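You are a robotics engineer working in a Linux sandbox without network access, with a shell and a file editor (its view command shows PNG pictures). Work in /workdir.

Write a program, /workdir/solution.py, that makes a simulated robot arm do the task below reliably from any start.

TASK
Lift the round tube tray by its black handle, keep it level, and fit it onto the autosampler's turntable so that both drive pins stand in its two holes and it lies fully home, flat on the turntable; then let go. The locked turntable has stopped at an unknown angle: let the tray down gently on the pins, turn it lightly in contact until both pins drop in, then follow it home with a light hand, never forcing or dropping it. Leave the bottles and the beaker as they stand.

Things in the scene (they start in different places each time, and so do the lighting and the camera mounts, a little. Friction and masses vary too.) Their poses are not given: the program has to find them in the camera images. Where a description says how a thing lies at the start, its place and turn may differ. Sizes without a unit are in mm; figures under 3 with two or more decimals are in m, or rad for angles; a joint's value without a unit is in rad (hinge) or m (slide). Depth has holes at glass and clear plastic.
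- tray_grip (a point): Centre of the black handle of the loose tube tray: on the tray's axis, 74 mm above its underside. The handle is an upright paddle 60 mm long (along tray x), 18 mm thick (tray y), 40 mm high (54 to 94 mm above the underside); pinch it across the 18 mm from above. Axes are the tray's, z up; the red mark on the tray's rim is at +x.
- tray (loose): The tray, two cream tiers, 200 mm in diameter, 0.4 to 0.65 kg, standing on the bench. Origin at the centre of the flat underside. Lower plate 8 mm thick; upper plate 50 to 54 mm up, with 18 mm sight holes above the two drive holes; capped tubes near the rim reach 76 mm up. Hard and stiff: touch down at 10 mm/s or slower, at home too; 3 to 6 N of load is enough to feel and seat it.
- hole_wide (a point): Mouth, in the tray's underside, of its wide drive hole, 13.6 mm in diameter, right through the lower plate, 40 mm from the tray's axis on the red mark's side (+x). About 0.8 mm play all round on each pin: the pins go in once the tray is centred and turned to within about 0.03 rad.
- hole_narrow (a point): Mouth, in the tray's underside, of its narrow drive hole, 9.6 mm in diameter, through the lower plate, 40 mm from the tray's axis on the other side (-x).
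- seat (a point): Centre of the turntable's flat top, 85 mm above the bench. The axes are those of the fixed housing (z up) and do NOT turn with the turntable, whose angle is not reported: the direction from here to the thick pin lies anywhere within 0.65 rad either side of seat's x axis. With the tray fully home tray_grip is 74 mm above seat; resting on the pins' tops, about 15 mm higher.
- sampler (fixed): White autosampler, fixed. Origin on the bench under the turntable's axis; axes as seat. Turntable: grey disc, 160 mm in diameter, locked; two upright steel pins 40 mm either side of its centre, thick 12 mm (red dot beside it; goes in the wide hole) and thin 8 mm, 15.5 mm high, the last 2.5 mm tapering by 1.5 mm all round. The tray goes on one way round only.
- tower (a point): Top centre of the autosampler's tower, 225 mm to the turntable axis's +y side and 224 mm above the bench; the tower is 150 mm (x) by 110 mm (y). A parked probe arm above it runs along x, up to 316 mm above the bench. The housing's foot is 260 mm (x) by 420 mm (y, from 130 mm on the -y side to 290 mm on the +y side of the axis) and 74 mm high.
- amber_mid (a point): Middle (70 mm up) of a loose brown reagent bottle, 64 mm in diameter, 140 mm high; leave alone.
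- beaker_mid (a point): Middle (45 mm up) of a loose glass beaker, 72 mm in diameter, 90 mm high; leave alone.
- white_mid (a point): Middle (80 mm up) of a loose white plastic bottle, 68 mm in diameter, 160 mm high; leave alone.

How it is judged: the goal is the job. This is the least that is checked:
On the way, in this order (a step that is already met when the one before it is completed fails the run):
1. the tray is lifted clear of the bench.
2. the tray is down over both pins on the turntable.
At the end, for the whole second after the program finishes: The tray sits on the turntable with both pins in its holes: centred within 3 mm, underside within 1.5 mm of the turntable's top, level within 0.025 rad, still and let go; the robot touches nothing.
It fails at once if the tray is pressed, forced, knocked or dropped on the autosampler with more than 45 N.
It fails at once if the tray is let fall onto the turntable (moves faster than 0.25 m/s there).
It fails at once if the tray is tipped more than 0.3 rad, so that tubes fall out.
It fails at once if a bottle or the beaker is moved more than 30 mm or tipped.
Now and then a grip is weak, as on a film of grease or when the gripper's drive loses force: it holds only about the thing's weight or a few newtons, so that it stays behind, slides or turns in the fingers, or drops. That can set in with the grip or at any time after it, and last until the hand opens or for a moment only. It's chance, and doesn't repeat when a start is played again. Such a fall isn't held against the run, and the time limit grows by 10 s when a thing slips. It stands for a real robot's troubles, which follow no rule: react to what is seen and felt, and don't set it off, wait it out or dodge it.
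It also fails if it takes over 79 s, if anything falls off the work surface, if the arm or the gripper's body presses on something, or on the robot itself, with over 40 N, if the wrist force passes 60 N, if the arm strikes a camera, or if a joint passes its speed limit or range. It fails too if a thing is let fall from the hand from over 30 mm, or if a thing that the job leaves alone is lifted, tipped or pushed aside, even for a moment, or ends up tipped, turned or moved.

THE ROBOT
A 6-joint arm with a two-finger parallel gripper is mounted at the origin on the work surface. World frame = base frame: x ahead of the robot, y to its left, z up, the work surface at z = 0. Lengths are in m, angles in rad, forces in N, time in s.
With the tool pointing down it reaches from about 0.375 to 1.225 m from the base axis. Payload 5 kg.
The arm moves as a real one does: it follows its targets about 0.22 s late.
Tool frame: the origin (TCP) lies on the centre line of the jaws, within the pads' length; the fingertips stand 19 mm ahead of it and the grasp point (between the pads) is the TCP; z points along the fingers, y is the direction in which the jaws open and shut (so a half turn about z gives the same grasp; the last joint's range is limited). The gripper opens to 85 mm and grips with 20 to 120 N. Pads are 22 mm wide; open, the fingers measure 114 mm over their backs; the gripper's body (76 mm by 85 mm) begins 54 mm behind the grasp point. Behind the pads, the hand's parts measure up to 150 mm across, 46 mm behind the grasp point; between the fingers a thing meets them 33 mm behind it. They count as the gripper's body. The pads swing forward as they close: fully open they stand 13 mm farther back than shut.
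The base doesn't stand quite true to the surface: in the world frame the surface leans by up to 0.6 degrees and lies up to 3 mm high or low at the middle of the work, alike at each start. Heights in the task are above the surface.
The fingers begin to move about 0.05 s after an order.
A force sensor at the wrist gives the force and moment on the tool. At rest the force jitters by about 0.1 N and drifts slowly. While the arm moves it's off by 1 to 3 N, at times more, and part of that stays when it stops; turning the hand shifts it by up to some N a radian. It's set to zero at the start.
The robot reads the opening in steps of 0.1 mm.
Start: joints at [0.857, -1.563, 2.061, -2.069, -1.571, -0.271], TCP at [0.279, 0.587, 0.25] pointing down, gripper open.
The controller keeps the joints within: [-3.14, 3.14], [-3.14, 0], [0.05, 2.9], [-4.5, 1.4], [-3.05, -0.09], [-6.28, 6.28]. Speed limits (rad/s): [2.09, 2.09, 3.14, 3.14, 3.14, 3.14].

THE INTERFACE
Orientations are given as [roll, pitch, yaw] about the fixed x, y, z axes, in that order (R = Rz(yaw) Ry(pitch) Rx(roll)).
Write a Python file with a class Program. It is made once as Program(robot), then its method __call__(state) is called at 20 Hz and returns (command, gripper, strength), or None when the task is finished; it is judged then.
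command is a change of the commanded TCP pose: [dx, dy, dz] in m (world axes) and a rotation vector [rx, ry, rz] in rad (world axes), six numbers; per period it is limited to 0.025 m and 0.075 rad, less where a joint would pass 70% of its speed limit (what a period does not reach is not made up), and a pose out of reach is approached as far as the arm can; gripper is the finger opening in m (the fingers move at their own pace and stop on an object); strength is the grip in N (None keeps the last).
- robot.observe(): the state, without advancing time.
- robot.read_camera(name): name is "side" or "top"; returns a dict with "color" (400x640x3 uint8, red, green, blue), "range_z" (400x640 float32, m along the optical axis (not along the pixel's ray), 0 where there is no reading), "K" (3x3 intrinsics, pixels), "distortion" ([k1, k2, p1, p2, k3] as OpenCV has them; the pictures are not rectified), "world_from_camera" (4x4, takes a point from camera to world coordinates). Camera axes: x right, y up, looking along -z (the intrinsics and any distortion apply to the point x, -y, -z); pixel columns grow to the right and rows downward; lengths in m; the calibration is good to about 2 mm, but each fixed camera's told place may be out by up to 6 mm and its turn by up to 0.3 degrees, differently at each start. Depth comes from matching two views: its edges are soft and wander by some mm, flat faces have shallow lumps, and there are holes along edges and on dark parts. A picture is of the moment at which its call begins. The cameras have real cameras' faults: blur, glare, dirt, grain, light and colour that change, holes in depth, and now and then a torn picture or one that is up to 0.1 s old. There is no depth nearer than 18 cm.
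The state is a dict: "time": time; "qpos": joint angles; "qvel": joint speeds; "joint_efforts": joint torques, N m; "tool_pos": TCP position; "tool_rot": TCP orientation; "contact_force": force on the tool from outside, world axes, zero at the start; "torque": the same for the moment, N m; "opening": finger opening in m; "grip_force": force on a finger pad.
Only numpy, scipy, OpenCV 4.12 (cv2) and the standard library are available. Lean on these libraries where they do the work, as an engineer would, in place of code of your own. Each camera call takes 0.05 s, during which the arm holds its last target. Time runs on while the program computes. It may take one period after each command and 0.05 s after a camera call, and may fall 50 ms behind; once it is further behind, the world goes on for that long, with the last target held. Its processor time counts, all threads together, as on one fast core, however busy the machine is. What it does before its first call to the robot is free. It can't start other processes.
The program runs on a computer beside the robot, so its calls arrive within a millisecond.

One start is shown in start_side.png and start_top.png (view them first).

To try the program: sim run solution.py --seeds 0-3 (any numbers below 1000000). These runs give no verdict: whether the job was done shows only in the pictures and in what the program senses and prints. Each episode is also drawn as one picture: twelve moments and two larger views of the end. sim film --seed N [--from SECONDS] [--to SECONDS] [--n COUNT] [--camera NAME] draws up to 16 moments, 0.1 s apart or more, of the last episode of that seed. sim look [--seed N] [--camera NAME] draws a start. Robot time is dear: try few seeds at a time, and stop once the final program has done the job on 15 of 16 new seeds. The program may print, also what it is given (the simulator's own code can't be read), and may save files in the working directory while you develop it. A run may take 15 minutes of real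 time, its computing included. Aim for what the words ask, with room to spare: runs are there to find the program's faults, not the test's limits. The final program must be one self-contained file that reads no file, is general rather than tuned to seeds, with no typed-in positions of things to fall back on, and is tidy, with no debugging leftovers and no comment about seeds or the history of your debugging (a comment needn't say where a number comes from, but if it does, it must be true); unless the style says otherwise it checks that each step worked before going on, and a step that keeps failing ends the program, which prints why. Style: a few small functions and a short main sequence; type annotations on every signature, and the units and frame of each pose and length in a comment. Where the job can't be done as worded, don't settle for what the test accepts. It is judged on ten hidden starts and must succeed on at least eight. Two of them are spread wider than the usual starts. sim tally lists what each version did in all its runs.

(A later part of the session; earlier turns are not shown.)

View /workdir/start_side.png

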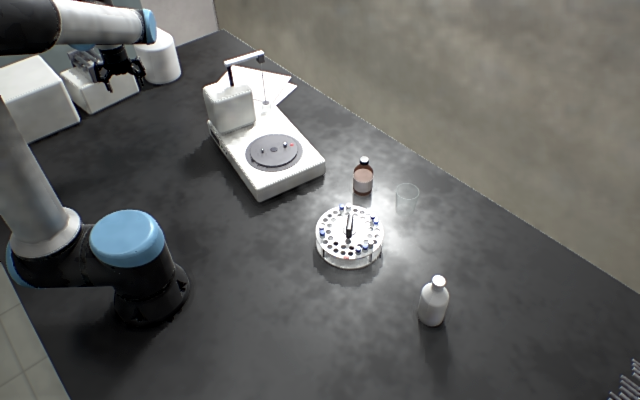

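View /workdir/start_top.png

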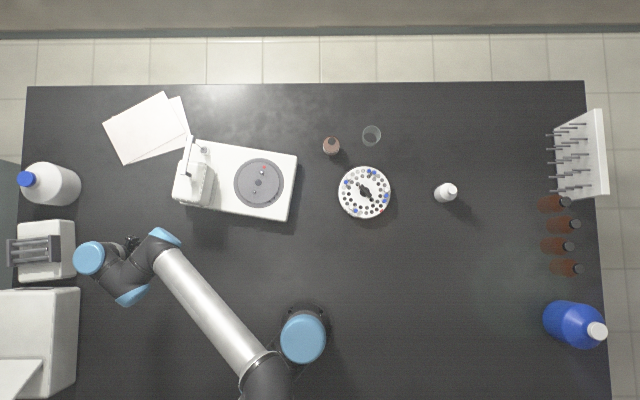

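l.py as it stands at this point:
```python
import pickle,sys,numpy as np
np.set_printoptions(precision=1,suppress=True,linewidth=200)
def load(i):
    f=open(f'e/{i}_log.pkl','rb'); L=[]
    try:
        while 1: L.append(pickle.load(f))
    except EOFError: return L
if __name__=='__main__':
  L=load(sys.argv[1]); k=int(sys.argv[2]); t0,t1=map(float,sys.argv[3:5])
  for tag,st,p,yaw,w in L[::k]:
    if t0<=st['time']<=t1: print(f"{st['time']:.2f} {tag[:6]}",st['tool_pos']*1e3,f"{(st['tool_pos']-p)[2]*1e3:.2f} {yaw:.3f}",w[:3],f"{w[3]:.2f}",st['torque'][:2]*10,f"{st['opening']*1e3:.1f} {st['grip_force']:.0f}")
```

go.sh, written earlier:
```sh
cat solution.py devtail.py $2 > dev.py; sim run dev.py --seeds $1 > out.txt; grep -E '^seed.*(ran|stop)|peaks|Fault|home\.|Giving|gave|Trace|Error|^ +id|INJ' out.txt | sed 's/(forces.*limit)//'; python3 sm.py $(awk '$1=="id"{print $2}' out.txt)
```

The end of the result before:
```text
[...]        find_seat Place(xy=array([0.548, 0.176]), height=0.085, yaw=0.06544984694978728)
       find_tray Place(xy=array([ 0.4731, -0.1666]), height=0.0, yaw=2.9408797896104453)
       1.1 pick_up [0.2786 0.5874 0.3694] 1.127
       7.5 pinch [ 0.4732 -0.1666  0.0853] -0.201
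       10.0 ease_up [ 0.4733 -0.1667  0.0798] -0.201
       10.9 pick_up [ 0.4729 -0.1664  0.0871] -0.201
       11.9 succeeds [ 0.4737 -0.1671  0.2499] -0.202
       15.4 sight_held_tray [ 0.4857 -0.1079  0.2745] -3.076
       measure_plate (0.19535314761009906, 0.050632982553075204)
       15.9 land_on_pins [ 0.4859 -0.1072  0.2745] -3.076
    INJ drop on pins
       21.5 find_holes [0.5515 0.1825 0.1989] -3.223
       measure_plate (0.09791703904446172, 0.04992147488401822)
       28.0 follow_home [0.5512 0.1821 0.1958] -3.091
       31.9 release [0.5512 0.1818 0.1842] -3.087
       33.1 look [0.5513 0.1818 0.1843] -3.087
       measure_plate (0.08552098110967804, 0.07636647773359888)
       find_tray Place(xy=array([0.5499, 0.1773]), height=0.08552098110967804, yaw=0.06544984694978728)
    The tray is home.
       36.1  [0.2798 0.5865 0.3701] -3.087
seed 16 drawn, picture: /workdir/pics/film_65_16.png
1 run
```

```bash
cd /workdir; python3 l.py 261929 10 35 54 | grep -E 'find_h|follow'
```

```text
35.30 find_h [507.7 188.7 180.6] -0.05 2.443 [-0.8  1.3  4.8] 0.00 [1.  1.3] 17.0 79
35.80 find_h [509.4 187.8 180.6] -0.11 2.443 [-1.   0.7  4.6] -0.01 [-0.4  2. ] 17.0 79
36.30 find_h [511.3 187.9 180.5] -0.15 2.443 [-0.6  0.4  3.2] -0.02 [-1.6  1.7] 17.0 79
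36.80 find_h [513.1 188.7 180.4] -0.09 2.443 [-0.3 -0.5  2.9] -0.02 [-2.2  0.6] 17.0 78
37.30 find_h [514.4 190.2 180.5] -0.04 2.443 [-0.5 -0.4  4.5] -0.03 [-4.2  0.4] 17.0 79
37.80 find_h [515.  192.1 180.5] -0.03 2.443 [ 0.1 -0.7  4.2] -0.02 [-5.3 -1.1] 17.0 79
38.55 find_h [514.7 194.1 180.5] -0.00 2.443 [ 0.3 -0.5  3.7] -0.03 [-4.8 -2.2] 17.0 79
39.05 find_h [513.7 195.8 180.6] 0.01 2.443 [ 0.7 -0.8  3.9] 0.00 [-3.9 -3.1] 17.0 79
39.55 find_h [512.1 197.1 180.5] -0.01 2.443 [1.  0.2 3.7] 0.01 [-3.  -3.8] 17.0 79
40.05 find_h [510.3 197.7 180.6] 0.05 2.443 [0.8 0.3 3.7] 0.00 [-2.1 -4.2] 17.0 79
40.55 find_h [508.3 197.5 180.5] 0.05 2.443 [0.9 0.7 3.7] 0.03 [-1.2 -4.5] 17.0 79
41.05 find_h [506.5 196.7 180.5] 0.04 2.443 [1.  1.1 4.3] 0.05 [ 0.1 -4.5] 17.0 79
41.55 find_h [505.  195.4 180.6] 0.05 2.443 [0.6 1.5 4. ] 0.04 [ 1.1 -3.7] 17.0 79
42.05 find_h [504.1 193.6 180.5] 0.02 2.443 [0.3 1.6 4.2] 0.05 [ 1.7 -2.7] 17.0 79
42.80 find_h [503.8 191.7 180.6] 0.01 2.443 [0.  1.5 4.3] 0.03 [ 2.1 -1.5] 17.0 79
43.30 find_h [504.  189.8 180.5] -0.06 2.443 [-0.4  1.6  4.5] 0.03 [ 1.9 -0.4] 17.0 79
43.80 find_h [504.9 188.  180.5] -0.08 2.443 [-1.   1.1  4.3] 0.02 [1.6 0.4] 17.0 79
44.30 find_h [506.3 186.6 180.6] -0.06 2.443 [-1.1  0.9  4.7] 0.01 [0.9 1.2] 17.0 79
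44.80 find_h [508.  185.6 180.6] -0.11 2.443 [-0.9  0.6  4.4] -0.00 [0.  1.8] 17.0 79
45.30 find_h [510.  185.3 180.5] -0.12 2.443 [-1.1  0.4  3.7] 0.01 [-0.9  1.8] 17.0 79
45.80 find_h [511.9 185.5 180.4] -0.11 2.443 [-0.1  0.   0.4] 0.01 [-0.4 -1.3] 17.0 78
46.30 find_h [512.3 185.6 179.8] 0.10 2.443 [0.6 0.3 0.6] -0.02 [ 0.4 -2.4] 17.0 78
47.05 find_h [512.5 185.6 179.3] 0.07 2.443 [1.  0.4 1. ] -0.04 [ 0.4 -4.5] 17.0 78
47.55 find_h [512.7 185.7 178.9] 0.03 2.443 [1.2 0.6 1.6] -0.02 [ 0.4 -4.8] 17.0 78
48.05 find_h [512.9 185.8 178.5] 0.03 2.443 [1.6 0.4 1.2] -0.02 [-0.  -4.8] 17.0 78
48.55 find_h [513.1 185.8 178.2] 0.02 2.443 [1.4 0.4 1.4] -0.03 [-0.1 -4.8] 17.0 78
49.05 find_h [513.3 185.9 177.8] 0.04 2.443 [1.5 0.4 1.2] -0.02 [ 0.1 -4.8] 17.0 78
49.55 follow [513.6 186.  176.9] 1.04 2.442 [1.4 0.2 0.6] -0.06 [ 0.2 -5.4] 17.0 78
50.05 follow [513.7 186.  174.5] 1.05 2.442 [0.7 0.4 0.4] -0.04 [-0.6 -3.5] 17.0 78
50.55 follow [513.8 186.  171.9] 1.01 2.441 [0.9 0.4 0.4] -0.01 [-0.6 -2.1] 17.0 78
51.05 follow [513.8 186.1 169.4] 0.98 2.441 [ 0.5  0.3 -0.2] -0.00 [-0.5 -1.4] 17.0 78
51.55 follow [513.8 186.1 167. ] 0.17 2.441 [0.1 0.4 0.3] -0.02 [-0.5 -1.5] 17.0 78
52.05 follow [513.8 186.1 166.2] -0.02 2.441 [ 0.2  0.1 -0.1] -0.01 [-0.6 -1.5] 17.0 78
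52.55 follow [513.8 186.1 165.7] 0.00 2.441 [0.3 0.3 0.1] -0.02 [-0.4 -1.4] 17.0 78
53.05 follow [514.  186.1 165.3] -0.08 2.441 [-0.9  0.4  3.3] -0.02 [-0.4  0.2] 17.0 78
```

```bash
cd /workdir; cat solution.py; awk 'length>120' solution.py | wc -l
```

```text
"""Fit the tube tray onto the autosampler's turntable.

Units: m, rad, N, s. Positions and yaws are in the world frame. A "height" is
measured up from the bench, which leans a little in that frame; a "z" is a world
coordinate. Motions are generators that yield one command per control period.
"""
from collections.abc import Callable, Generator, Iterator
from contextlib import suppress
from dataclasses import dataclass
from typing import Any

import cv2
import numpy as np
from scipy.ndimage import gaussian_filter1d, median_filter
from scipy.optimize import least_squares
from scipy.spatial.transform import Rotation

Array = np.ndarray
Command = tuple[Array, float, float]  # pose change (m, rad, world), opening (m), grip (N)
Motion = Generator[Command, None, Any]

DT = 0.05  # s, control period
TRIES = 3  # of any one step

# Tray: m, from its axis or up from its underside.
TRAY_RADIUS, PLATE_TOP, HANDLE_TOP = 0.100, 0.054, 0.094
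GRIP_HEIGHT = 0.080  # TCP; keeps the fingertips clear of the upper plate
MAX_SLIDE = 0.033  # how far the tray can sink in the fingers and still hang there

# Sampler: m, from its axis or up from the bench.
RING_RADIUS, RING_HEIGHT = 0.098, 0.075  # grey ring on the housing, round the turntable
SEAT_HEIGHT, PIN_LENGTH = 0.085, 0.0155
CLEAR_OF_HOUSING = 0.29  # a held tray this far from the axis is seen against the bench

TRAVEL_Z = 0.37  # m, world, empty hand's TCP: above the probe arm
CARRY_HEIGHT = 0.195  # m, tray's underside: above the bottles even if it slides
MIN_REACH = 0.42  # m from the base's axis, with a margin
FAST = 0.47  # m/s, empty hand: within the limit on a period's step
OPEN, GRIP = 0.085, 80.0  # m, N
FIRM = 0.9 * GRIP  # N, a pad force below this means that the grip is giving way
LOAD = 4.0  # N, between the tray and the sampler
LEAD_ANGLE = 0.15  # rad, the tray lands on the pins this far short of the holes

CELL = 0.004  # m, pitch of the search grid; BENCH_GRID holds its world xy
BENCH_GRID = np.dstack(np.meshgrid(np.arange(0.15, 1.1, CELL), np.arange(-0.8, 0.8, CELL), indexing="ij"))
ANGLES = np.linspace(-np.pi, np.pi, 1440, endpoint=False)  # rad, world yaws searched for red marks


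class Fault(Exception):
    """A step did not work."""


@dataclass
class Place:
    """Where a round thing is, as the top camera sees it."""

    xy: Array  # m, world, its axis
    height: float  # m, tray's underside or turntable's top
    yaw: float  # rad, world, from the axis to the red mark


def wrap(angle: float, period: float = 2 * np.pi) -> float:
    """The equivalent angle (rad) nearest to zero."""
    return (angle + period / 2) % period - period / 2


# ---------------------------------------------------------------- seeing


def fit_plane(points: Array) -> Array:
    """Robust (a, b, c) of z = a x + b y + c through points (N x 3, m)."""
    basis = np.c_[points[:, :2], np.ones(len(points))]
    start = [0.0, 0.0, np.median(points[:, 2])]
    return least_squares(lambda w: basis @ w - points[:, 2], start, loss="cauchy", f_scale=0.002).x


class View:
    """Five pictures of one camera, merged and rectified, with heights above the bench as it sees it."""

    def __init__(self, robot: Any, name: str) -> None:
        frames = [robot.read_camera(name) for _ in range(5)]
        self.K, distortion = frames[0]["K"], np.asarray(frames[0]["distortion"], float)
        self.pose = frames[0]["world_from_camera"] @ np.diag([1.0, -1, -1, 1])  # OpenCV's camera axes
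        color = np.sort([f["color"] for f in frames], axis=0)[1:-1].mean(axis=0, dtype="f4")
        depth = np.median([f["range_z"] for f in frames], axis=0)
        self.color = cv2.undistort(color, self.K, distortion)
        depth = cv2.undistort(np.where(depth > 0, depth, np.nan), self.K, distortion)
        rows, columns = np.indices(depth.shape)
        scaled = np.dstack([columns * depth, rows * depth, depth]).reshape(-1, 3)
        points = scaled @ (self.pose[:3, :3] @ np.linalg.inv(self.K)).T + self.pose[:3, 3]
        x, y, z = points.T
        self.bench = fit_plane(points[(abs(z) < 0.03) & (x > 0.15) & (np.hypot(x, y) < 1.0)][::17])
        self.points = np.c_[x, y, z - points[:, :2] @ self.bench[:2] - self.bench[2]]  # m: world xy, height
        self.heights = self.points[:, 2].reshape(depth.shape).astype("f4")

    def sample(self, image: Array, xy: Array, height: float) -> Array:
        """The image's values at a grid of world xy (rows x columns x 2, m) lying at `height` (m)."""
        world = np.dstack([xy, xy @ self.bench[:2] + self.bench[2] + height])
        pixels = (world - self.pose[:3, 3]) @ (self.pose[:3, :3] @ self.K.T)
        return cv2.remap(image, (pixels[..., :2] / pixels[..., 2:]).astype("f4"), None, cv2.INTER_LINEAR)


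def fit_rim(view: View, guess: Array, radius: float, height: float, thickness: float, sign: int) -> Array:
    """World xy (m) of an upright drum near `guess`, lighter (sign 1) or darker (-1) than its surround.

    A matched filter on its outline, which may be partly hidden. `height` is its top's; all in m.
    """
    pitch, half, reach = 0.0005, 232, 48  # m; the template's half width and the search range, in cells
    offsets = np.dstack(np.mgrid[-half - reach:half + reach + 1, -half - reach:half + reach + 1]) * pitch
    patch = view.sample(view.color.mean(axis=2), guess + offsets, height)
    offsets = offsets[reach:-reach, reach:-reach]
    eye = view.pose[:3, 3]
    at_foot = offsets + (guess + offsets - eye[:2]) * thickness / (eye[2] - height)
    distance = np.minimum(np.linalg.norm(offsets, axis=2), np.linalg.norm(at_foot, axis=2)).astype("f4")
    scores = []
    for bloom in np.arange(-0.001, 0.0031, 0.0005, dtype="f4"):  # light parts look bigger
        across = (distance - radius - sign * bloom) / 0.0015
        edge = -sign * across * np.exp(-across**2 / 2)
        scores.append(cv2.matchTemplate(patch, edge / np.maximum(distance, pitch), cv2.TM_CCORR))
    _, row, column = np.unravel_index(np.argmax(scores), np.shape(scores))
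    return guess + (np.array([row, column]) - reach) * pitch


def redness(view: View, centre: Array, radius: float, height: float) -> Array:
    """For each of ANGLES, how much redder than its neighbours a circle is (`centre` in world xy; all in m)."""
    radii = radius + np.linspace(-0.006, 0.006, 13)
    ring = view.sample(view.color, centre + np.c_[np.cos(ANGLES), np.sin(ANGLES)][:, None] * radii[:, None], height)
    red = (ring[..., 0] - ring[..., 1]).mean(axis=1)
    width = 0.005 / radius / (ANGLES[1] - ANGLES[0])  # samples
    return gaussian_filter1d(red, width, mode="wrap") - median_filter(red, round(12 * width), mode="wrap")


def ring_mean(image: Array, inner: float, outer: float) -> Array:
    """For each cell of an image on BENCH_GRID, the mean of the readings `inner` to `outer` (m) from it."""
    distance = np.hypot(*np.mgrid[-31:32, -31:32]) * CELL
    ring = ((distance >= inner) & (distance < outer)).astype("f4")
    count = cv2.filter2D(np.isfinite(image).astype("f4"), -1, ring)
    return cv2.filter2D(np.nan_to_num(image), -1, ring) / np.where(count > 0.5, count, np.nan)


def find_seat(top: View) -> Place:
    """The turntable: a grey disc on a white, flat top of the right height."""
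    grey = top.sample(top.color.mean(axis=2), BENCH_GRID, RING_HEIGHT)
    flat = (abs(top.sample(top.heights, BENCH_GRID, RING_HEIGHT) - RING_HEIGHT) < 0.022).astype("f4")
    contrast = 1 - ring_mean(grey, 0.07, 0.095) / (ring_mean(grey, 0.1, 0.12) + 1)
    score = np.where(ring_mean(flat, 0, 0.12) > 0.8, contrast, 0)
    if score.max() < 0.03:
        raise Fault("the turntable is not to be seen")
    xy = fit_rim(top, BENCH_GRID.reshape(-1, 2)[score.argmax()], RING_RADIUS, RING_HEIGHT, 0.0, -1)
    red = redness(top, xy, 0.064, SEAT_HEIGHT)
    if red.max() < 4:
        raise Fault("the turntable's red dot is not to be seen")
    return Place(xy, SEAT_HEIGHT, float(ANGLES[red.argmax()]))


def measure_plate(view: View, xy: Array, guess: float) -> tuple[float, float]:
    """Underside height (m) and tilt (rad) of the tray at `xy` (world, m), near height `guess` (m)."""
    points = view.points - [*xy, PLATE_TOP]
    points = points[(np.hypot(points[:, 0], points[:, 1]) < 0.09) & (abs(points[:, 2] - guess) < 0.035)]
    if len(points) < 100:
        raise Fault("the tray is not where it should be")
    plane = fit_plane(points)
    return float(plane[2]), float(np.hypot(*plane[:2]))


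def find_handle(view: View, xy: Array, height: float) -> tuple[Array, float]:
    """Centre (world xy, m) and axis (world yaw, rad) of the handle of a tray near `xy`, at `height` (m)."""
    points = view.points - [*xy, height]
    points = points[(np.hypot(points[:, 0], points[:, 1]) < 0.06) & (abs(points[:, 2] - HANDLE_TOP) < 0.012), :2]
    if len(points) < 10:
        raise Fault("the tray's handle is not to be seen")
    axis = np.linalg.eigh(np.cov(points.T))[1][:, -1]
    return xy + points.mean(axis=0), float(np.arctan2(axis[1], axis[0]))


def tray_yaw(top: View, side: View, xy: Array, height: float) -> float:
    """World yaw (rad) of the tray at `xy` (world, m) and `height` (m): the handle's end with the red mark."""
    red = redness(top, xy, 0.095, height + PLATE_TOP)
    with suppress(Fault):  # a second view, in case glare blinds the first
        red += redness(side, find_handle(side, xy, height)[0], 0.095, height + PLATE_TOP)
    red[abs(wrap(ANGLES - find_handle(top, xy, height)[1], np.pi)) > 0.35] = 0
    yaw = float(ANGLES[red.argmax()])
    if red.max() < max(2.0, 1.5 * red[abs(wrap(ANGLES - yaw)) > 1].max()):
        raise Fault("the tray's red mark is not to be seen")
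    return yaw


def find_tray(top: View, side: View) -> Place:
    """The tray, on the bench or on the sampler: an even, raised disc with a handle in the middle."""
    level = 0.1  # m, height at which the picture is laid on the grid
    relief = top.sample(top.heights, BENCH_GRID, level).clip(-0.01, None)
    plate = ring_mean(relief, 0.035, 0.09)
    even = ring_mean(relief**2, 0.035, 0.09) - plate**2 < 0.02**2
    raised = (plate > 0.03) & (plate < SEAT_HEIGHT + HANDLE_TOP)
    no_handle = ring_mean(relief, 0, 0.015) - plate < 0.015
    step = ring_mean(relief, 0.085, 0.1) - ring_mean(relief, 0.1, 0.115)
    score = np.nan_to_num(np.where(even & raised & ~no_handle, step, 0))
    if score.max() < 0.02:
        raise Fault("the tray is not to be seen")
    best = score > 0.9 * score.max()
    xy, rough = BENCH_GRID[best].mean(axis=0), float(plate[best].mean())
    eye = top.pose[:3, 3]
    xy += (xy - eye[:2]) * (level - rough) / (eye[2] - level)  # parallax
    height = 0.0 if rough < PLATE_TOP else measure_plate(side, xy, rough - PLATE_TOP)[0]
    return Place(xy, height, tray_yaw(top, side, xy, height))


# ---------------------------------------------------------------- moving


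class Arm:
    """The commanded pose of a hand that points straight down at the bench, and what it feels."""

    def __init__(self, robot: Any) -> None:
        self.robot = robot
        self.state = robot.observe()
        self.bench = np.zeros(3)  # world z (m) of the bench = bench @ (x, y, 1)
        self.opening = OPEN  # m
        self.holding = False
        self.least_grip = 0.0  # N, lowest pad force since the grasp
        self.zero = np.zeros(4)  # N, N, N, N m
        self.empty_fz = 0.0  # N, vertical force read just before the grasp
        self.resync()

    def resync(self) -> None:
        """Take the hand's pose at rest as the commanded one."""
        self.pos = np.array(self.state["tool_pos"])  # m, world, TCP
        self.rot = Rotation.from_euler("xyz", self.state["tool_rot"])
        self.yaw = float(self.state["tool_rot"][2])  # rad, world

    def above(self, xy: Array, height: float) -> Array:
        """The world point (m) at `height` (m) above the bench at `xy` (world, m)."""
        return np.r_[xy, self.bench @ [*xy, 1] + height]

    def z(self) -> float:
        """Measured world z (m) of the TCP."""
        return float(self.state["tool_pos"][2])

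    def wrench(self) -> Array:
        """World force (N) and moment about z (N m) on the tool since the last tare."""
        return np.r_[self.state["contact_force"], self.state["torque"][2]] - self.zero

    def step(self, shift: Any = (0, 0, 0), turn: float = 0.0) -> Motion:
        """One period: shift (m, world) and turn (rad) the hand, and watch the grip."""
        self.pos, self.yaw = self.pos + shift, self.yaw + turn
        lean = Rotation.from_rotvec([self.bench[1], -self.bench[0], 0])
        previous, self.rot = self.rot, lean * Rotation.from_euler("xyz", [np.pi, 0, self.yaw])
        yield np.r_[shift, (self.rot * previous.inv()).as_rotvec()], self.opening, GRIP
        self.least_grip = min(self.least_grip, self.state["grip_force"])
        if self.holding and self.state["opening"] < 0.012:
            self.holding = False
            raise Fault("the tray slipped out of the fingers")

    def wait(self, seconds: float) -> Motion:
        for _ in range(round(seconds / DT)):
            yield from self.step()

    def tare(self) -> Motion:
        """Come to rest and take what is felt as zero."""
        yield from self.wait(0.3)
        readings = []
        for _ in range(6):
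            yield from self.step()
            readings.append(self.wrench())
        self.zero = self.zero + np.mean(readings, axis=0)

    def move(self, goal: Array, yaw: float | None = None, speed: float = 0.3) -> Motion:
        """Move smoothly round the base to `goal` (m, world) and `yaw` (rad), at most at `speed` (m/s)."""
        def polar(p: Array, heading: float) -> Array:
            return np.array([np.hypot(p[0], p[1]), np.arctan2(p[1], p[0]), p[2], heading])

        start, end = polar(self.pos, self.yaw), polar(goal, self.yaw if yaw is None else yaw)
        radial, swing, rise, turn = abs(end - start)
        length = np.linalg.norm([radial, swing * max(start[0], end[0]), rise])
        seconds = max(np.pi / 2 * length / speed, np.pi / 2 * turn / 1.3, 2 * np.sqrt(length), DT)
        for phase in np.linspace(0, np.pi, int(seconds / DT) + 2)[1:]:
            radius, azimuth, z, heading = start + (end - start) * (1 - np.cos(phase)) / 2
            target = np.array([radius * np.cos(azimuth), radius * np.sin(azimuth), z])
            yield from self.step(target - self.pos, heading - self.yaw)

    def arrive(self) -> Motion:
        """Let the hand catch up with its target, and check that it does."""
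        yield from self.wait(0.5)
        if np.linalg.norm(self.state["tool_pos"] - self.pos) > 0.004:
            self.resync()
            raise Fault("the hand did not get to its target")

    def touch_down(self, stages: list[tuple[float, float]]) -> Motion:
        """Sink through `stages` of (world z in m, speed in m/s) until something is felt; True if so."""
        yield from self.tare()
        offset = self.z() - self.pos[2]
        for z, speed in stages:
            while self.pos[2] > z:
                yield from self.step([0, 0, -speed * DT])
                if self.wrench()[2] > 2.0:  # take back the lead of the target over the hand
                    yield from self.step([0, 0, self.z() - offset - self.pos[2]])
                    return True
        return False

    def comply(self, sink: float, slack: float, shift: Any = (0, 0), turn: float = 0.0) -> Motion:
        """One period of bearing down with LOAD while giving way to side forces above `slack` (N).

        `sink` (m/s) is the speed when nothing bears the tray; `shift` (m, world xy) and `turn` (rad) are added.
        """
        wrench = self.wrench()
        side, load, twist = wrench[:2], wrench[2], wrench[3]
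        give = 0.0005 * side * max(0.0, 1 - slack / max(np.linalg.norm(side), 1e-6))  # m/s
        spin = 0.08 * (twist - np.clip(twist, -0.06 * slack, 0.06 * slack))  # rad/s
        rise = np.interp(load, [0.7, 1.5, LOAD, LOAD + 20], [-sink, -0.0005, 0, 0.003])  # m/s
        yield from self.step(np.r_[give * DT + shift, rise * DT], spin * DT + turn)


# ---------------------------------------------------------------- the job


def look(arm: Arm, lookout: Array, find: Callable[[View, View], Any]) -> Motion:
    """Take the empty hand out of sight, over `lookout` (world xy, m); returns what `find` makes of the scene."""
    yield from arm.move(np.r_[arm.pos[:2], TRAVEL_Z], speed=FAST)
    yield from arm.move(np.r_[lookout, TRAVEL_Z], speed=FAST)
    for tries_left in reversed(range(TRIES)):
        yield from arm.wait(0.3)
        top, side = View(arm.robot, "top"), View(arm.robot, "side")
        arm.bench = (top.bench + side.bench) / 2
        try:
            return find(top, side)
        except Fault:
            if not tries_left:
                raise


def pinch(arm: Arm) -> Motion:
    """Close slowly on the handle, following it sideways if the tray will not slide."""
    yield from arm.tare()
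    arm.empty_fz = arm.zero[2]
    across = np.array([-np.sin(arm.yaw), np.cos(arm.yaw), 0])
    arm.opening = 0.06
    for _ in range(round(4 / DT)):
        push = arm.wrench()[:3] @ across
        excess = push - np.clip(push, -5, 5)  # N
        arm.opening -= 0.0015 if excess == 0 else 0.0
        yield from arm.step(across * np.clip(excess * 0.001, -0.01, 0.01) * DT)
        if arm.opening < 0.012:
            break
    else:
        raise Fault("something is in the way of the fingers")
    arm.opening = 0.0
    yield from arm.wait(0.3)
    if not 0.014 < arm.state["opening"] < 0.021:
        raise Fault("the fingers did not close on the handle")
    arm.holding, arm.least_grip = True, GRIP


def release(arm: Arm) -> Motion:
    """Ease the grip so that the tray settles, then open."""
    arm.holding = False
    start = arm.state["opening"]
    for opening in np.r_[np.linspace(start - 0.001, start + 0.003, 12), np.linspace(start + 0.004, OPEN, 8)]:
        arm.opening = min(float(opening), OPEN)
        yield from arm.step()
    yield from arm.wait(0.2)


def ease_up(arm: Arm) -> Motion:
    """Raise the tray a little; True if it hangs in a firm grip, else it is let down again."""
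    start = arm.pos[2]
    yield from arm.move(arm.pos + [0, 0, 0.008], speed=0.02)
    yield from arm.wait(0.3)
    if arm.empty_fz - arm.state["contact_force"][2] > 3.0 and arm.least_grip > FIRM:
        return True
    yield from arm.touch_down([(start, 0.008)])
    return False


def pick_up(arm: Arm, tray: Place) -> Motion:
    """Take the tray by its handle and raise it to carrying height; a grip that gives way is made anew."""
    azimuth = np.arctan2(tray.xy[1], tray.xy[0])
    grip = arm.above(tray.xy, tray.height + GRIP_HEIGHT)
    yield from arm.move(np.r_[tray.xy, TRAVEL_Z], azimuth + wrap(tray.yaw - azimuth, np.pi), speed=FAST)
    yield from arm.move(grip + [0, 0, 0.03], speed=FAST)
    yield from arm.arrive()
    for _ in range(TRIES):
        yield from arm.move(np.r_[arm.pos[:2], grip[2]], speed=0.06)
        yield from pinch(arm)
        if (yield from ease_up(arm)):
            yield from arm.move(arm.above(arm.pos[:2], CARRY_HEIGHT + GRIP_HEIGHT))
            return
        print("The grip gave way; gripping again.")
        yield from release(arm)
    raise Fault("the grip keeps giving way")


def sight_held_tray(arm: Arm) -> Motion:
    """Check that the tray hangs well in the fingers; returns its axis as seen, less the TCP (world xy, m)."""
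    yield from arm.arrive()
    xy = arm.pos[:2]
    height, tilt = measure_plate(View(arm.robot, "side"), xy, CARRY_HEIGHT)
    max_tilt = 0.12 if arm.least_grip > FIRM else 0.06  # rad; lumps in the depth alone can read as 0.05
    if abs(height - CARRY_HEIGHT) > 0.015 or tilt > max_tilt:
        raise Fault("the tray has shifted in the fingers")
    return fit_rim(View(arm.robot, "top"), xy, TRAY_RADIUS, height + PLATE_TOP, PLATE_TOP, 1) - xy


def land_on_pins(arm: Arm, xy: Array) -> Motion:
    """Carry the TCP over `xy` (world, m) and let the tray down on the pins' tops, short of the holes."""
    pins = arm.above(xy, SEAT_HEIGHT + PIN_LENGTH + GRIP_HEIGHT)[2]
    yield from arm.move(arm.above(xy, CARRY_HEIGHT + GRIP_HEIGHT), arm.yaw - LEAD_ANGLE)
    yield from arm.move(np.r_[xy, pins + MAX_SLIDE])
    yield from arm.wait(0.15)
    if not (yield from arm.touch_down([(pins + 0.004, 0.009), (pins - 0.007, 0.002)])):
        raise Fault("no pins under the tray")


def lies_on_turntable(arm: Arm) -> bool:
    """Whether the side camera sees the tray under the hand down at the turntable's top."""
    return measure_plate(View(arm.robot, "side"), arm.pos[:2], SEAT_HEIGHT)[0] < SEAT_HEIGHT + 0.006


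def search_path() -> Iterator[tuple[Array, float]]:
    """Steps of (world xy in m, turn in rad): a turn through the holes' angle and back, then a spiral."""
    turn = 0.06 * DT
    yield from [(np.zeros(2), turn)] * round((LEAD_ANGLE + 0.03) / turn)
    yield from [(np.zeros(2), -turn)] * round(0.03 / turn)
    pitch, stride = 0.0025, 0.004 * DT  # m
    radius = np.sqrt(np.arange(0, np.pi * 0.009**2 / pitch, stride) * pitch / np.pi)
    angle = 2 * np.pi * radius / pitch
    for shift in np.diff(radius[:, None] * np.c_[np.cos(angle), np.sin(angle)], axis=0):
        yield shift, 0.0


def find_holes(arm: Arm, pins: float) -> Motion:
    """Turn the tray lightly on the pins until it sinks below `pins` (m, world z of the TCP on their tops)."""
    path, lowest, stalled = search_path(), pins - 0.0004, np.inf
    for period in range(1, round(35 / DT)):
        if arm.z() < pins - 0.003:
            return
        if period % 80 == 0 and lies_on_turntable(arm):
            raise Fault("the tray slid down through the fingers")
        lowest, stalled = (arm.z(), 0.0) if arm.z() < lowest - 0.0001 else (lowest, stalled + DT)
        wrench = arm.wrench()
        caught = np.hypot(*wrench[:2]) > 5.0 or abs(wrench[3]) > 0.3  # N, N m
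        if stalled < 0.7 or wrench[2] < LOAD / 2 or caught:  # let the pins' tapers lead
            yield from arm.comply(0.0015, 0.5)
        elif move := next(path, None):
            yield from arm.comply(0.0015, 1.5, *move)
        else:
            break
    raise Fault("the pins did not find the holes")


def follow_home(arm: Arm, pins: float) -> Motion:
    """Follow the tray down the pins until the turntable bears it, a pin's length below `pins` (m, world z)."""
    home, borne = pins - PIN_LENGTH, 0.0
    for _ in range(round(12 / DT)):
        to_go = arm.z() - home
        yield from arm.comply(0.005 if to_go > 0.0028 else 0.0012, 0.5)
        borne = borne + DT if arm.wrench()[2] > 0.75 * LOAD else 0.0
        if abs(to_go) < 0.002 and borne > 0.35:
            return
        if to_go < -0.004 or borne > 2.5:
            break
    raise Fault("the tray was not felt to come home")


def set_down(arm: Arm, seat: Place, spot: Array) -> Motion:
    """After a fault: put a held tray on the bench at `spot` (world xy, m), if it can and must leave the sampler."""
    if np.linalg.norm(arm.pos[:2] - seat.xy) < 0.05:
        arm.least_grip = GRIP
        if lies_on_turntable(arm) or not (yield from ease_up(arm)):
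            return
    bench = arm.above(spot, GRIP_HEIGHT)[2]
    yield from arm.move(arm.above(arm.pos[:2], CARRY_HEIGHT + GRIP_HEIGHT), speed=0.15)
    yield from arm.move(arm.above(spot, CARRY_HEIGHT + GRIP_HEIGHT))
    yield from arm.move(np.r_[spot, bench + MAX_SLIDE])
    yield from arm.wait(0.15)
    yield from arm.touch_down([(bench - 0.005, 0.009)])


def fit_tray(arm: Arm, tray: Place, seat: Place, viewpoint: Array) -> Motion:
    """One try, from the grasp to the tray lying home; on the way it is sighted over `viewpoint` (world xy, m)."""
    yield from pick_up(arm, tray)
    yield from arm.move(arm.above(viewpoint, CARRY_HEIGHT + GRIP_HEIGHT), arm.yaw + wrap(seat.yaw - tray.yaw))
    offset = yield from sight_held_tray(arm)  # also cancels the camera's error, which seat.xy shares
    yield from land_on_pins(arm, seat.xy - offset)
    pins = arm.z()
    yield from find_holes(arm, pins)
    yield from follow_home(arm, pins)


def succeeds(motion: Motion) -> Motion:
    """Run a motion; if it fails, say why and return False."""
    try:
        yield from motion
    except Fault as fault:
        print(f"Fault: {fault}.")
        return False
    return True


def main(arm: Arm) -> Motion:
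    lookout = arm.pos[:2]
    seat, tray = yield from look(arm, lookout, lambda top, side: (find_seat(top), find_tray(top, side)))
    free_spot = tray.xy
    viewpoint = seat.xy + CLEAR_OF_HOUSING * (tray.xy - seat.xy) / np.linalg.norm(tray.xy - seat.xy)
    viewpoint *= max(1.0, MIN_REACH / np.linalg.norm(viewpoint))
    for _ in range(TRIES):
        if not (yield from succeeds(fit_tray(arm, tray, seat, viewpoint))) and arm.holding:
            yield from succeeds(set_down(arm, seat, free_spot))
        yield from release(arm)
        tray = yield from look(arm, lookout, find_tray)
        if np.linalg.norm(tray.xy - seat.xy) < 0.015 and abs(tray.height - seat.height) < 0.005:
            print("The tray is home.")
            return
    raise Fault(f"the tray is not home after {TRIES} tries")


class Program:
    def __init__(self, robot: Any) -> None:
        self.arm = Arm(robot)
        self.job = main(self.arm)

    def __call__(self, state: dict[str, Any]) -> Command | None:
        self.arm.state = state
        try:
            return next(self.job, None)
        except Fault as fault:
            print(f"Giving up: {fault}")
            return None
0
```

```bash
cd /workdir; python3 - <<'E'
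s=open('solution.py').read()
def rep(a,b):
    global s
    assert a in s,a
    s=s.replace(a,b)
rep('self.yaw = float(self.state["tool_rot"][2])  # rad, world','self.yaw += wrap(self.state["tool_rot"][2] - self.yaw)')
rep("        self.resync()\n\n    def resync","        self.yaw = 0.0  # rad, world, not wrapped\n        self.resync()\n\n    def resync")
rep("[2] > 3.0 and arm.least","[2] > 2.5 and arm.least")
rep("def wrap(angle: float, period: float = 2 * np.pi) -> float:","def wrap(angle: float | Array, period: float = 2 * np.pi) -> float | Array:")
s=s.replace("shift: Any","shift: ArrayLike")
rep("import numpy as np\n","import numpy as np\nfrom numpy.typing import ArrayLike\n")
rep("lambda top, side: (find_seat(top), find_tray(top, side))","find_seat_and_tray")
rep("# ---------------------------------------------------------------- moving",'''def find_seat_and_tray(top: View, side: View) -> tuple[Place, Place]:
    return find_seat(top), find_tray(top, side)


# ---------------------------------------------------------------- moving''')
rep("    lookout = arm.pos[:2]\n","    \"\"\"Find both things, fit the tray, let go and look whether it is home; if not, try again.\"\"\"\n    lookout = arm.pos[:2]  # m, world xy, as are free_spot and viewpoint\n")
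rep("offsets = np.dstack(np.mgrid[-half - reach","offsets = np.dstack(np.mgrid[-half - reach")
rep('''    """The tray, on the bench or on the sampler: an even, raised disc with a handle in the middle."""
''','''    """The tray, on the bench or on the sampler: an even, raised disc with a handle in the middle.

    All lengths are in m: radii from a cell of the grid, and heights.
    """
''')
open('solution.py','w').write(s)
E
cat > inj5.py <<'E'
_P2=Program
class Program(_P2):
    t0=None
    def __call__(s,st):
        c=super().__call__(st)
        if s.last=='land_on_pins' and st['tool_pos'][1]>.145 and s.t0 is None: s.t0=st['time']; print('INJ drop on sampler')
        if c and s.t0 and st['time']<s.t0+.4: c=(c[0],.04,c[2])
        return c
E
rm e/*_v*; bash go.sh 16 inj5.py >/dev/null; cat out.txt
```

```text
seed 16: ran (59.7 s, 0.75 s of it while the program computed)
  peaks (forces smoothed over 0.04 s; joint_speed as a share of its limit): {'wrist_N': 10.9, 'joint_speed': 0.53}
  printed:
    id 6579537
       0.0 look [0.2785 0.5873 0.2503] 1.128
       find_seat Place(xy=array([0.548, 0.176]), height=0.085, yaw=0.06544984694978728)
       find_tray Place(xy=array([ 0.4731, -0.1666]), height=0.0, yaw=2.9408797896104453)
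       1.1 pick_up [0.2786 0.5874 0.3694] 1.127
       7.4 pinch [ 0.4732 -0.1666  0.0853] -0.201
       9.9 ease_up [ 0.4733 -0.1667  0.0798] -0.201
       10.9 pick_up [ 0.4729 -0.1664  0.0871] -0.201
       11.9 succeeds [ 0.4737 -0.1671  0.2499] -0.202
       15.4 sight_held_tray [ 0.4857 -0.1079  0.2745] -3.076
       measure_plate (0.19543918401996535, 0.05465392700000051)
       15.9 land_on_pins [ 0.4859 -0.1072  0.2745] -3.076
    INJ drop on sampler
    Fault: the tray slipped out of the fingers.
       18.8 release [0.5517 0.1824 0.2316] -3.226
       20.0 look [0.5515 0.1825 0.215 ] -3.226
       measure_plate (0.09812009598623303, 0.20058875570734294)
       find_tray Place(xy=array([0.5491, 0.1656]), height=0.09812009598623303, yaw=-0.17453292519943275)
       22.9 pick_up [0.2798 0.5865 0.37  ] -3.225
       29.4 pinch [0.5491 0.1656 0.1852] -0.175
       32.3 ease_up [0.5497 0.1662 0.1802] -0.175
       33.2 pick_up [0.5489 0.166  0.187 ] -0.175
       33.8 succeeds [0.5495 0.166  0.2493] -0.174
       35.4 sight_held_tray [ 0.4927 -0.0944  0.2745] 0.065
       measure_plate (0.19697439672253314, 0.06605372134115324)
       35.9 land_on_pins [ 0.4859 -0.107   0.2744] 0.065
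       45.0 find_holes [0.5518 0.181  0.1813] -0.082
       measure_plate (0.09855759923125117, 0.07045999784384713)
       50.8 follow_home [0.5515 0.1799 0.1783] 0.058
       53.6 release [0.5517 0.1797 0.1674] 0.058
       54.8 look [0.5518 0.1797 0.1675] 0.058
       measure_plate (0.08463317227771137, 0.0363116564549938)
       find_tray Place(xy=array([0.5503, 0.1756]), height=0.08463317227771137, yaw=0.09599310885968837)
    The tray is home.
       57.8  [0.2798 0.5865 0.37  ] 0.058
seed 16 drawn, picture: /workdir/pics/film_66_16.png
1 run
```

```bash
cd /workdir; sim run solution.py --seeds 200-207 | sed 's/(forces.*limit)//' | grep -v printed
```

```text
seed 200: ran (40.69 s, 0.34 s of it while the program computed)
  peaks : {'wrist_N': 5.96, 'joint_speed': 0.35}
    The tray is home.
seed 201: ran (40.63 s, 0.38 s of it while the program computed)
  peaks : {'wrist_N': 6.38, 'joint_speed': 0.43}
    The tray is home.
seed 202: ran (38.08 s, 0.47 s of it while the program computed)
  peaks : {'wrist_N': 7.1, 'joint_speed': 0.35}
    The tray is home.
seed 203: ran (43.05 s, 0.35 s of it while the program computed)
  peaks : {'wrist_N': 7.21, 'joint_speed': 0.37}
    The tray is home.
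seed 204: ran (40.13 s, 0.38 s of it while the program computed)
  peaks : {'wrist_N': 6.86, 'joint_speed': 0.46}
    The tray is home.
seed 205: ran (42.83 s, 0.43 s of it while the program computed)
  peaks : {'wrist_N': 6.87, 'joint_speed': 0.43}
    The tray is home.
seed 206: ran (38.06 s, 0.41 s of it while the program computed)
  peaks : {'wrist_N': 6.84, 'joint_speed': 0.44}
    The tray is home.
seed 207: ran (36.96 s, 0.46 s of it while the program computed)
  peaks : {'wrist_N': 8.95, 'joint_speed': 0.41}
    The tray is home.
seed 200 drawn, picture: /workdir/pics/film_74_200.png
seed 201 drawn, picture: /workdir/pics/film_74_201.png
seed 202 drawn, picture: /workdir/pics/film_74_202.png
seed 203 drawn, picture: /workdir/pics/film_74_203.png
seed 204 drawn, picture: /workdir/pics/film_74_204.png
seed 205 drawn, picture: /workdir/pics/film_74_205.png
seed 206 drawn, picture: /workdir/pics/film_74_206.png
seed 207 drawn, picture: /workdir/pics/film_74_207.png
8 run
```

```bash
cd /workdir; sim run solution.py --seeds 208-215 | sed 's/(forces.*limit)//' | grep -v -e printed -e drawn
python3 - <<'E'
import cv2,glob,numpy as np
ims=[]
for s in range(200,216):
    im=cv2.imread(glob.glob(f'pics/film_*_{s}.png')[0]); a=im[675+70:675+340,600+150:600+480]; b=im[675+110:675+310,130:460]
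    c=np.vstack([a,b]).copy(); cv2.putText(c,str(s),(4,18),0,.6,(0,255,255),2); ims.append(c)
cv2.imwrite('z.png',np.vstack([np.hstack(ims[i:i+4]) for i in range(0,16,4)]))
E
sim tally | tail -20
```

View /workdir/z.png

```text
seed 208: ran (41.12 s, 0.42 s of it while the program computed)
  peaks : {'wrist_N': 7.73, 'joint_speed': 0.42}
    The tray is home.
seed 209: ran (37.53 s, 0.58 s of it while the program computed)
  peaks : {'wrist_N': 6.62, 'joint_speed': 0.39}
    The tray is home.
seed 210: ran (39.0 s, 0.45 s of it while the program computed)
  peaks : {'wrist_N': 6.51, 'joint_speed': 0.38}
    The tray is home.
seed 211: ran (40.73 s, 0.42 s of it while the program computed)
  peaks : {'wrist_N': 6.77, 'joint_speed': 0.4}
    The tray is home.
seed 212: ran (47.36 s, 0.51 s of it while the program computed)
  peaks : {'wrist_N': 8.76, 'joint_speed': 0.46}
    The grip gave way; gripping again.
    The tray is home.
seed 213: ran (41.37 s, 0.47 s of it while the program computed)
  peaks : {'wrist_N': 8.39, 'joint_speed': 0.43}
    The tray is home.
seed 214: ran (39.83 s, 0.42 s of it while the program computed)
  peaks : {'wrist_N': 9.71, 'joint_speed': 0.46}
    The tray is home.
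seed 215: ran (41.63 s, 0.38 s of it while the program computed)
  peaks : {'wrist_N': 6.1, 'joint_speed': 0.45}
    The tray is home.
8 run
versions 1-3: 10 runs
version 4, exp1.py: 1 runs, on seeds 2; peak wrist force 7 N, highest fall 0 mm, largest shift of a thing to be left alone 0 mm
version 5, dev.py: 3 runs, on seeds 0-2; peak wrist force 7 N, highest fall 0 mm, largest shift of a thing to be left alone 0 mm
version 6, dev.py: 6 runs, on seeds 3-8; peak wrist force 8 N, highest fall 0 mm, largest shift of a thing to be left alone 0 mm
version 7, dev.py: 8 runs, on seeds 9-16; peak wrist force 12 N, highest fall 0 mm, largest shift of a thing to be left alone 0 mm
version 8, probe2.py: 32 runs, on seeds 100-131; peak wrist force 0 N, highest fall 0 mm, largest shift of a thing to be left alone 0 mm
version 9, dev.py: 1 runs, on seeds 11; peak wrist force 8 N, highest fall 0 mm, largest shift of a thing to be left alone 0 mm
version 10, dev.py: 1 runs, on seeds 9; peak wrist force 8 N, highest fall 162 mm, largest shift of a thing to be left alone 0 mm
version 11, dev.py: 1 runs, on seeds 16; peak wrist force 7 N, highest fall 0 mm, largest shift of a thing to be left alone 0 mm
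version 12, dev.py: 1 runs, on seeds 11; peak wrist force 6 N, highest fall 0 mm, largest shift of a thing to be left alone 0 mm
version 13, dev.py: 1 runs, on seeds 16; peak wrist force 7 N, highest fall 5 mm, largest shift of a thing to be left alone 0 mm
version 14, dev.py: 1 runs, on seeds 16; peak wrist force 11 N, highest fall 75 mm, largest shift of a thing to be left alone 0 mm
version 15, solution.py as it stands: 16 runs, on seeds 200-215; peak wrist force 10 N, highest fall 0 mm, largest shift of a thing to be left alone 0 mm
```

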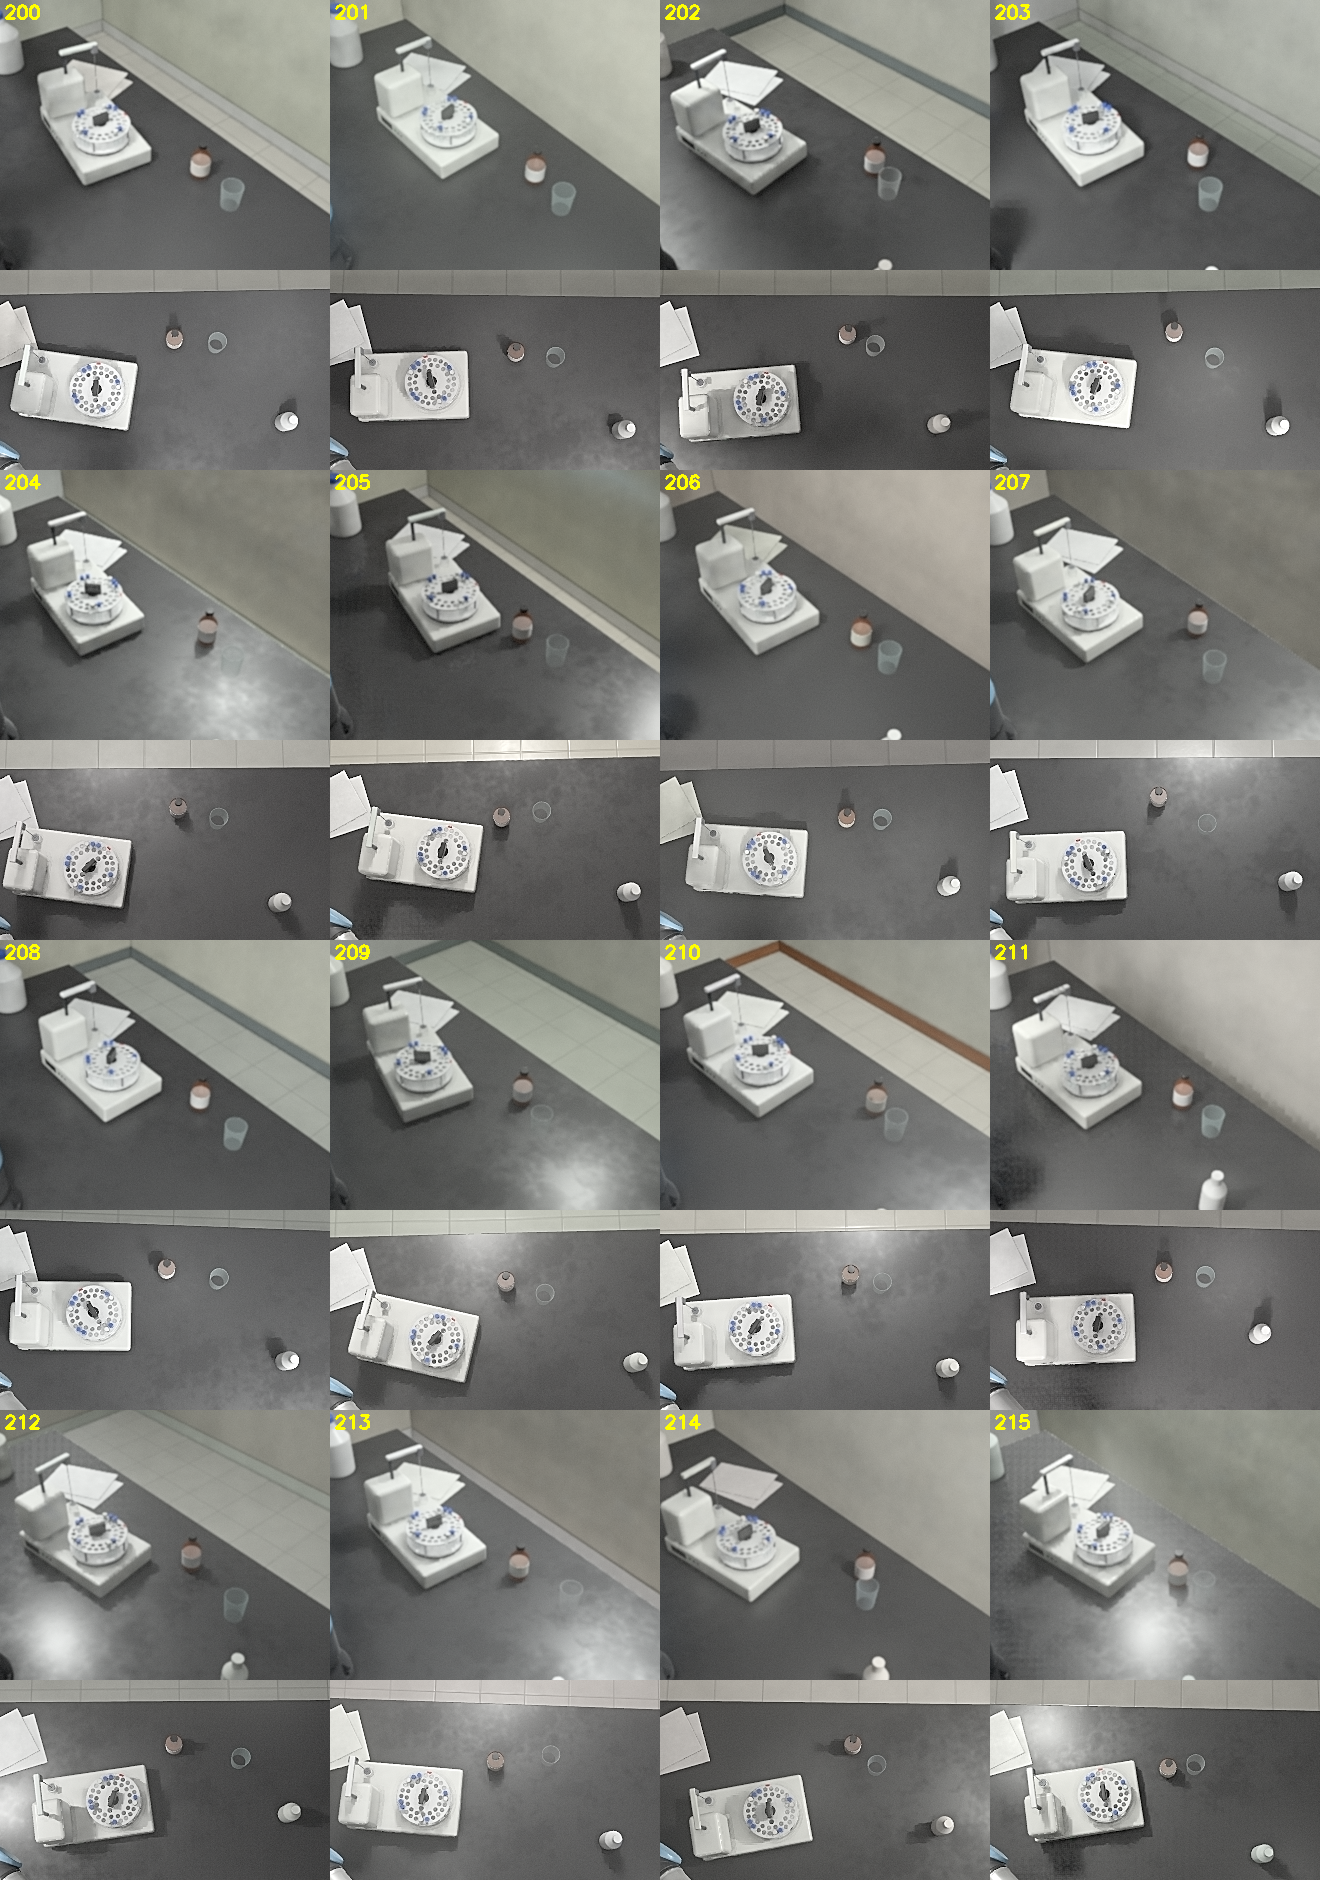

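```bash
cd /workdir; rm -rf d e s __pycache__ dev.py devtail.py exp1.py inj?.py per.py probe*.py t?.py v.py v?.py l.py sm.py go.sh out.txt m_*.png z.png tray.png seat.png; ls; sim tally | tail -1
```

```text
pics
solution.py
start_side.png
start_top.png
version 15, solution.py as it stands: 16 runs, on seeds 200-215; peak wrist force 10 N, highest fall 0 mm, largest shift of a thing to be left alone 0 mm
```

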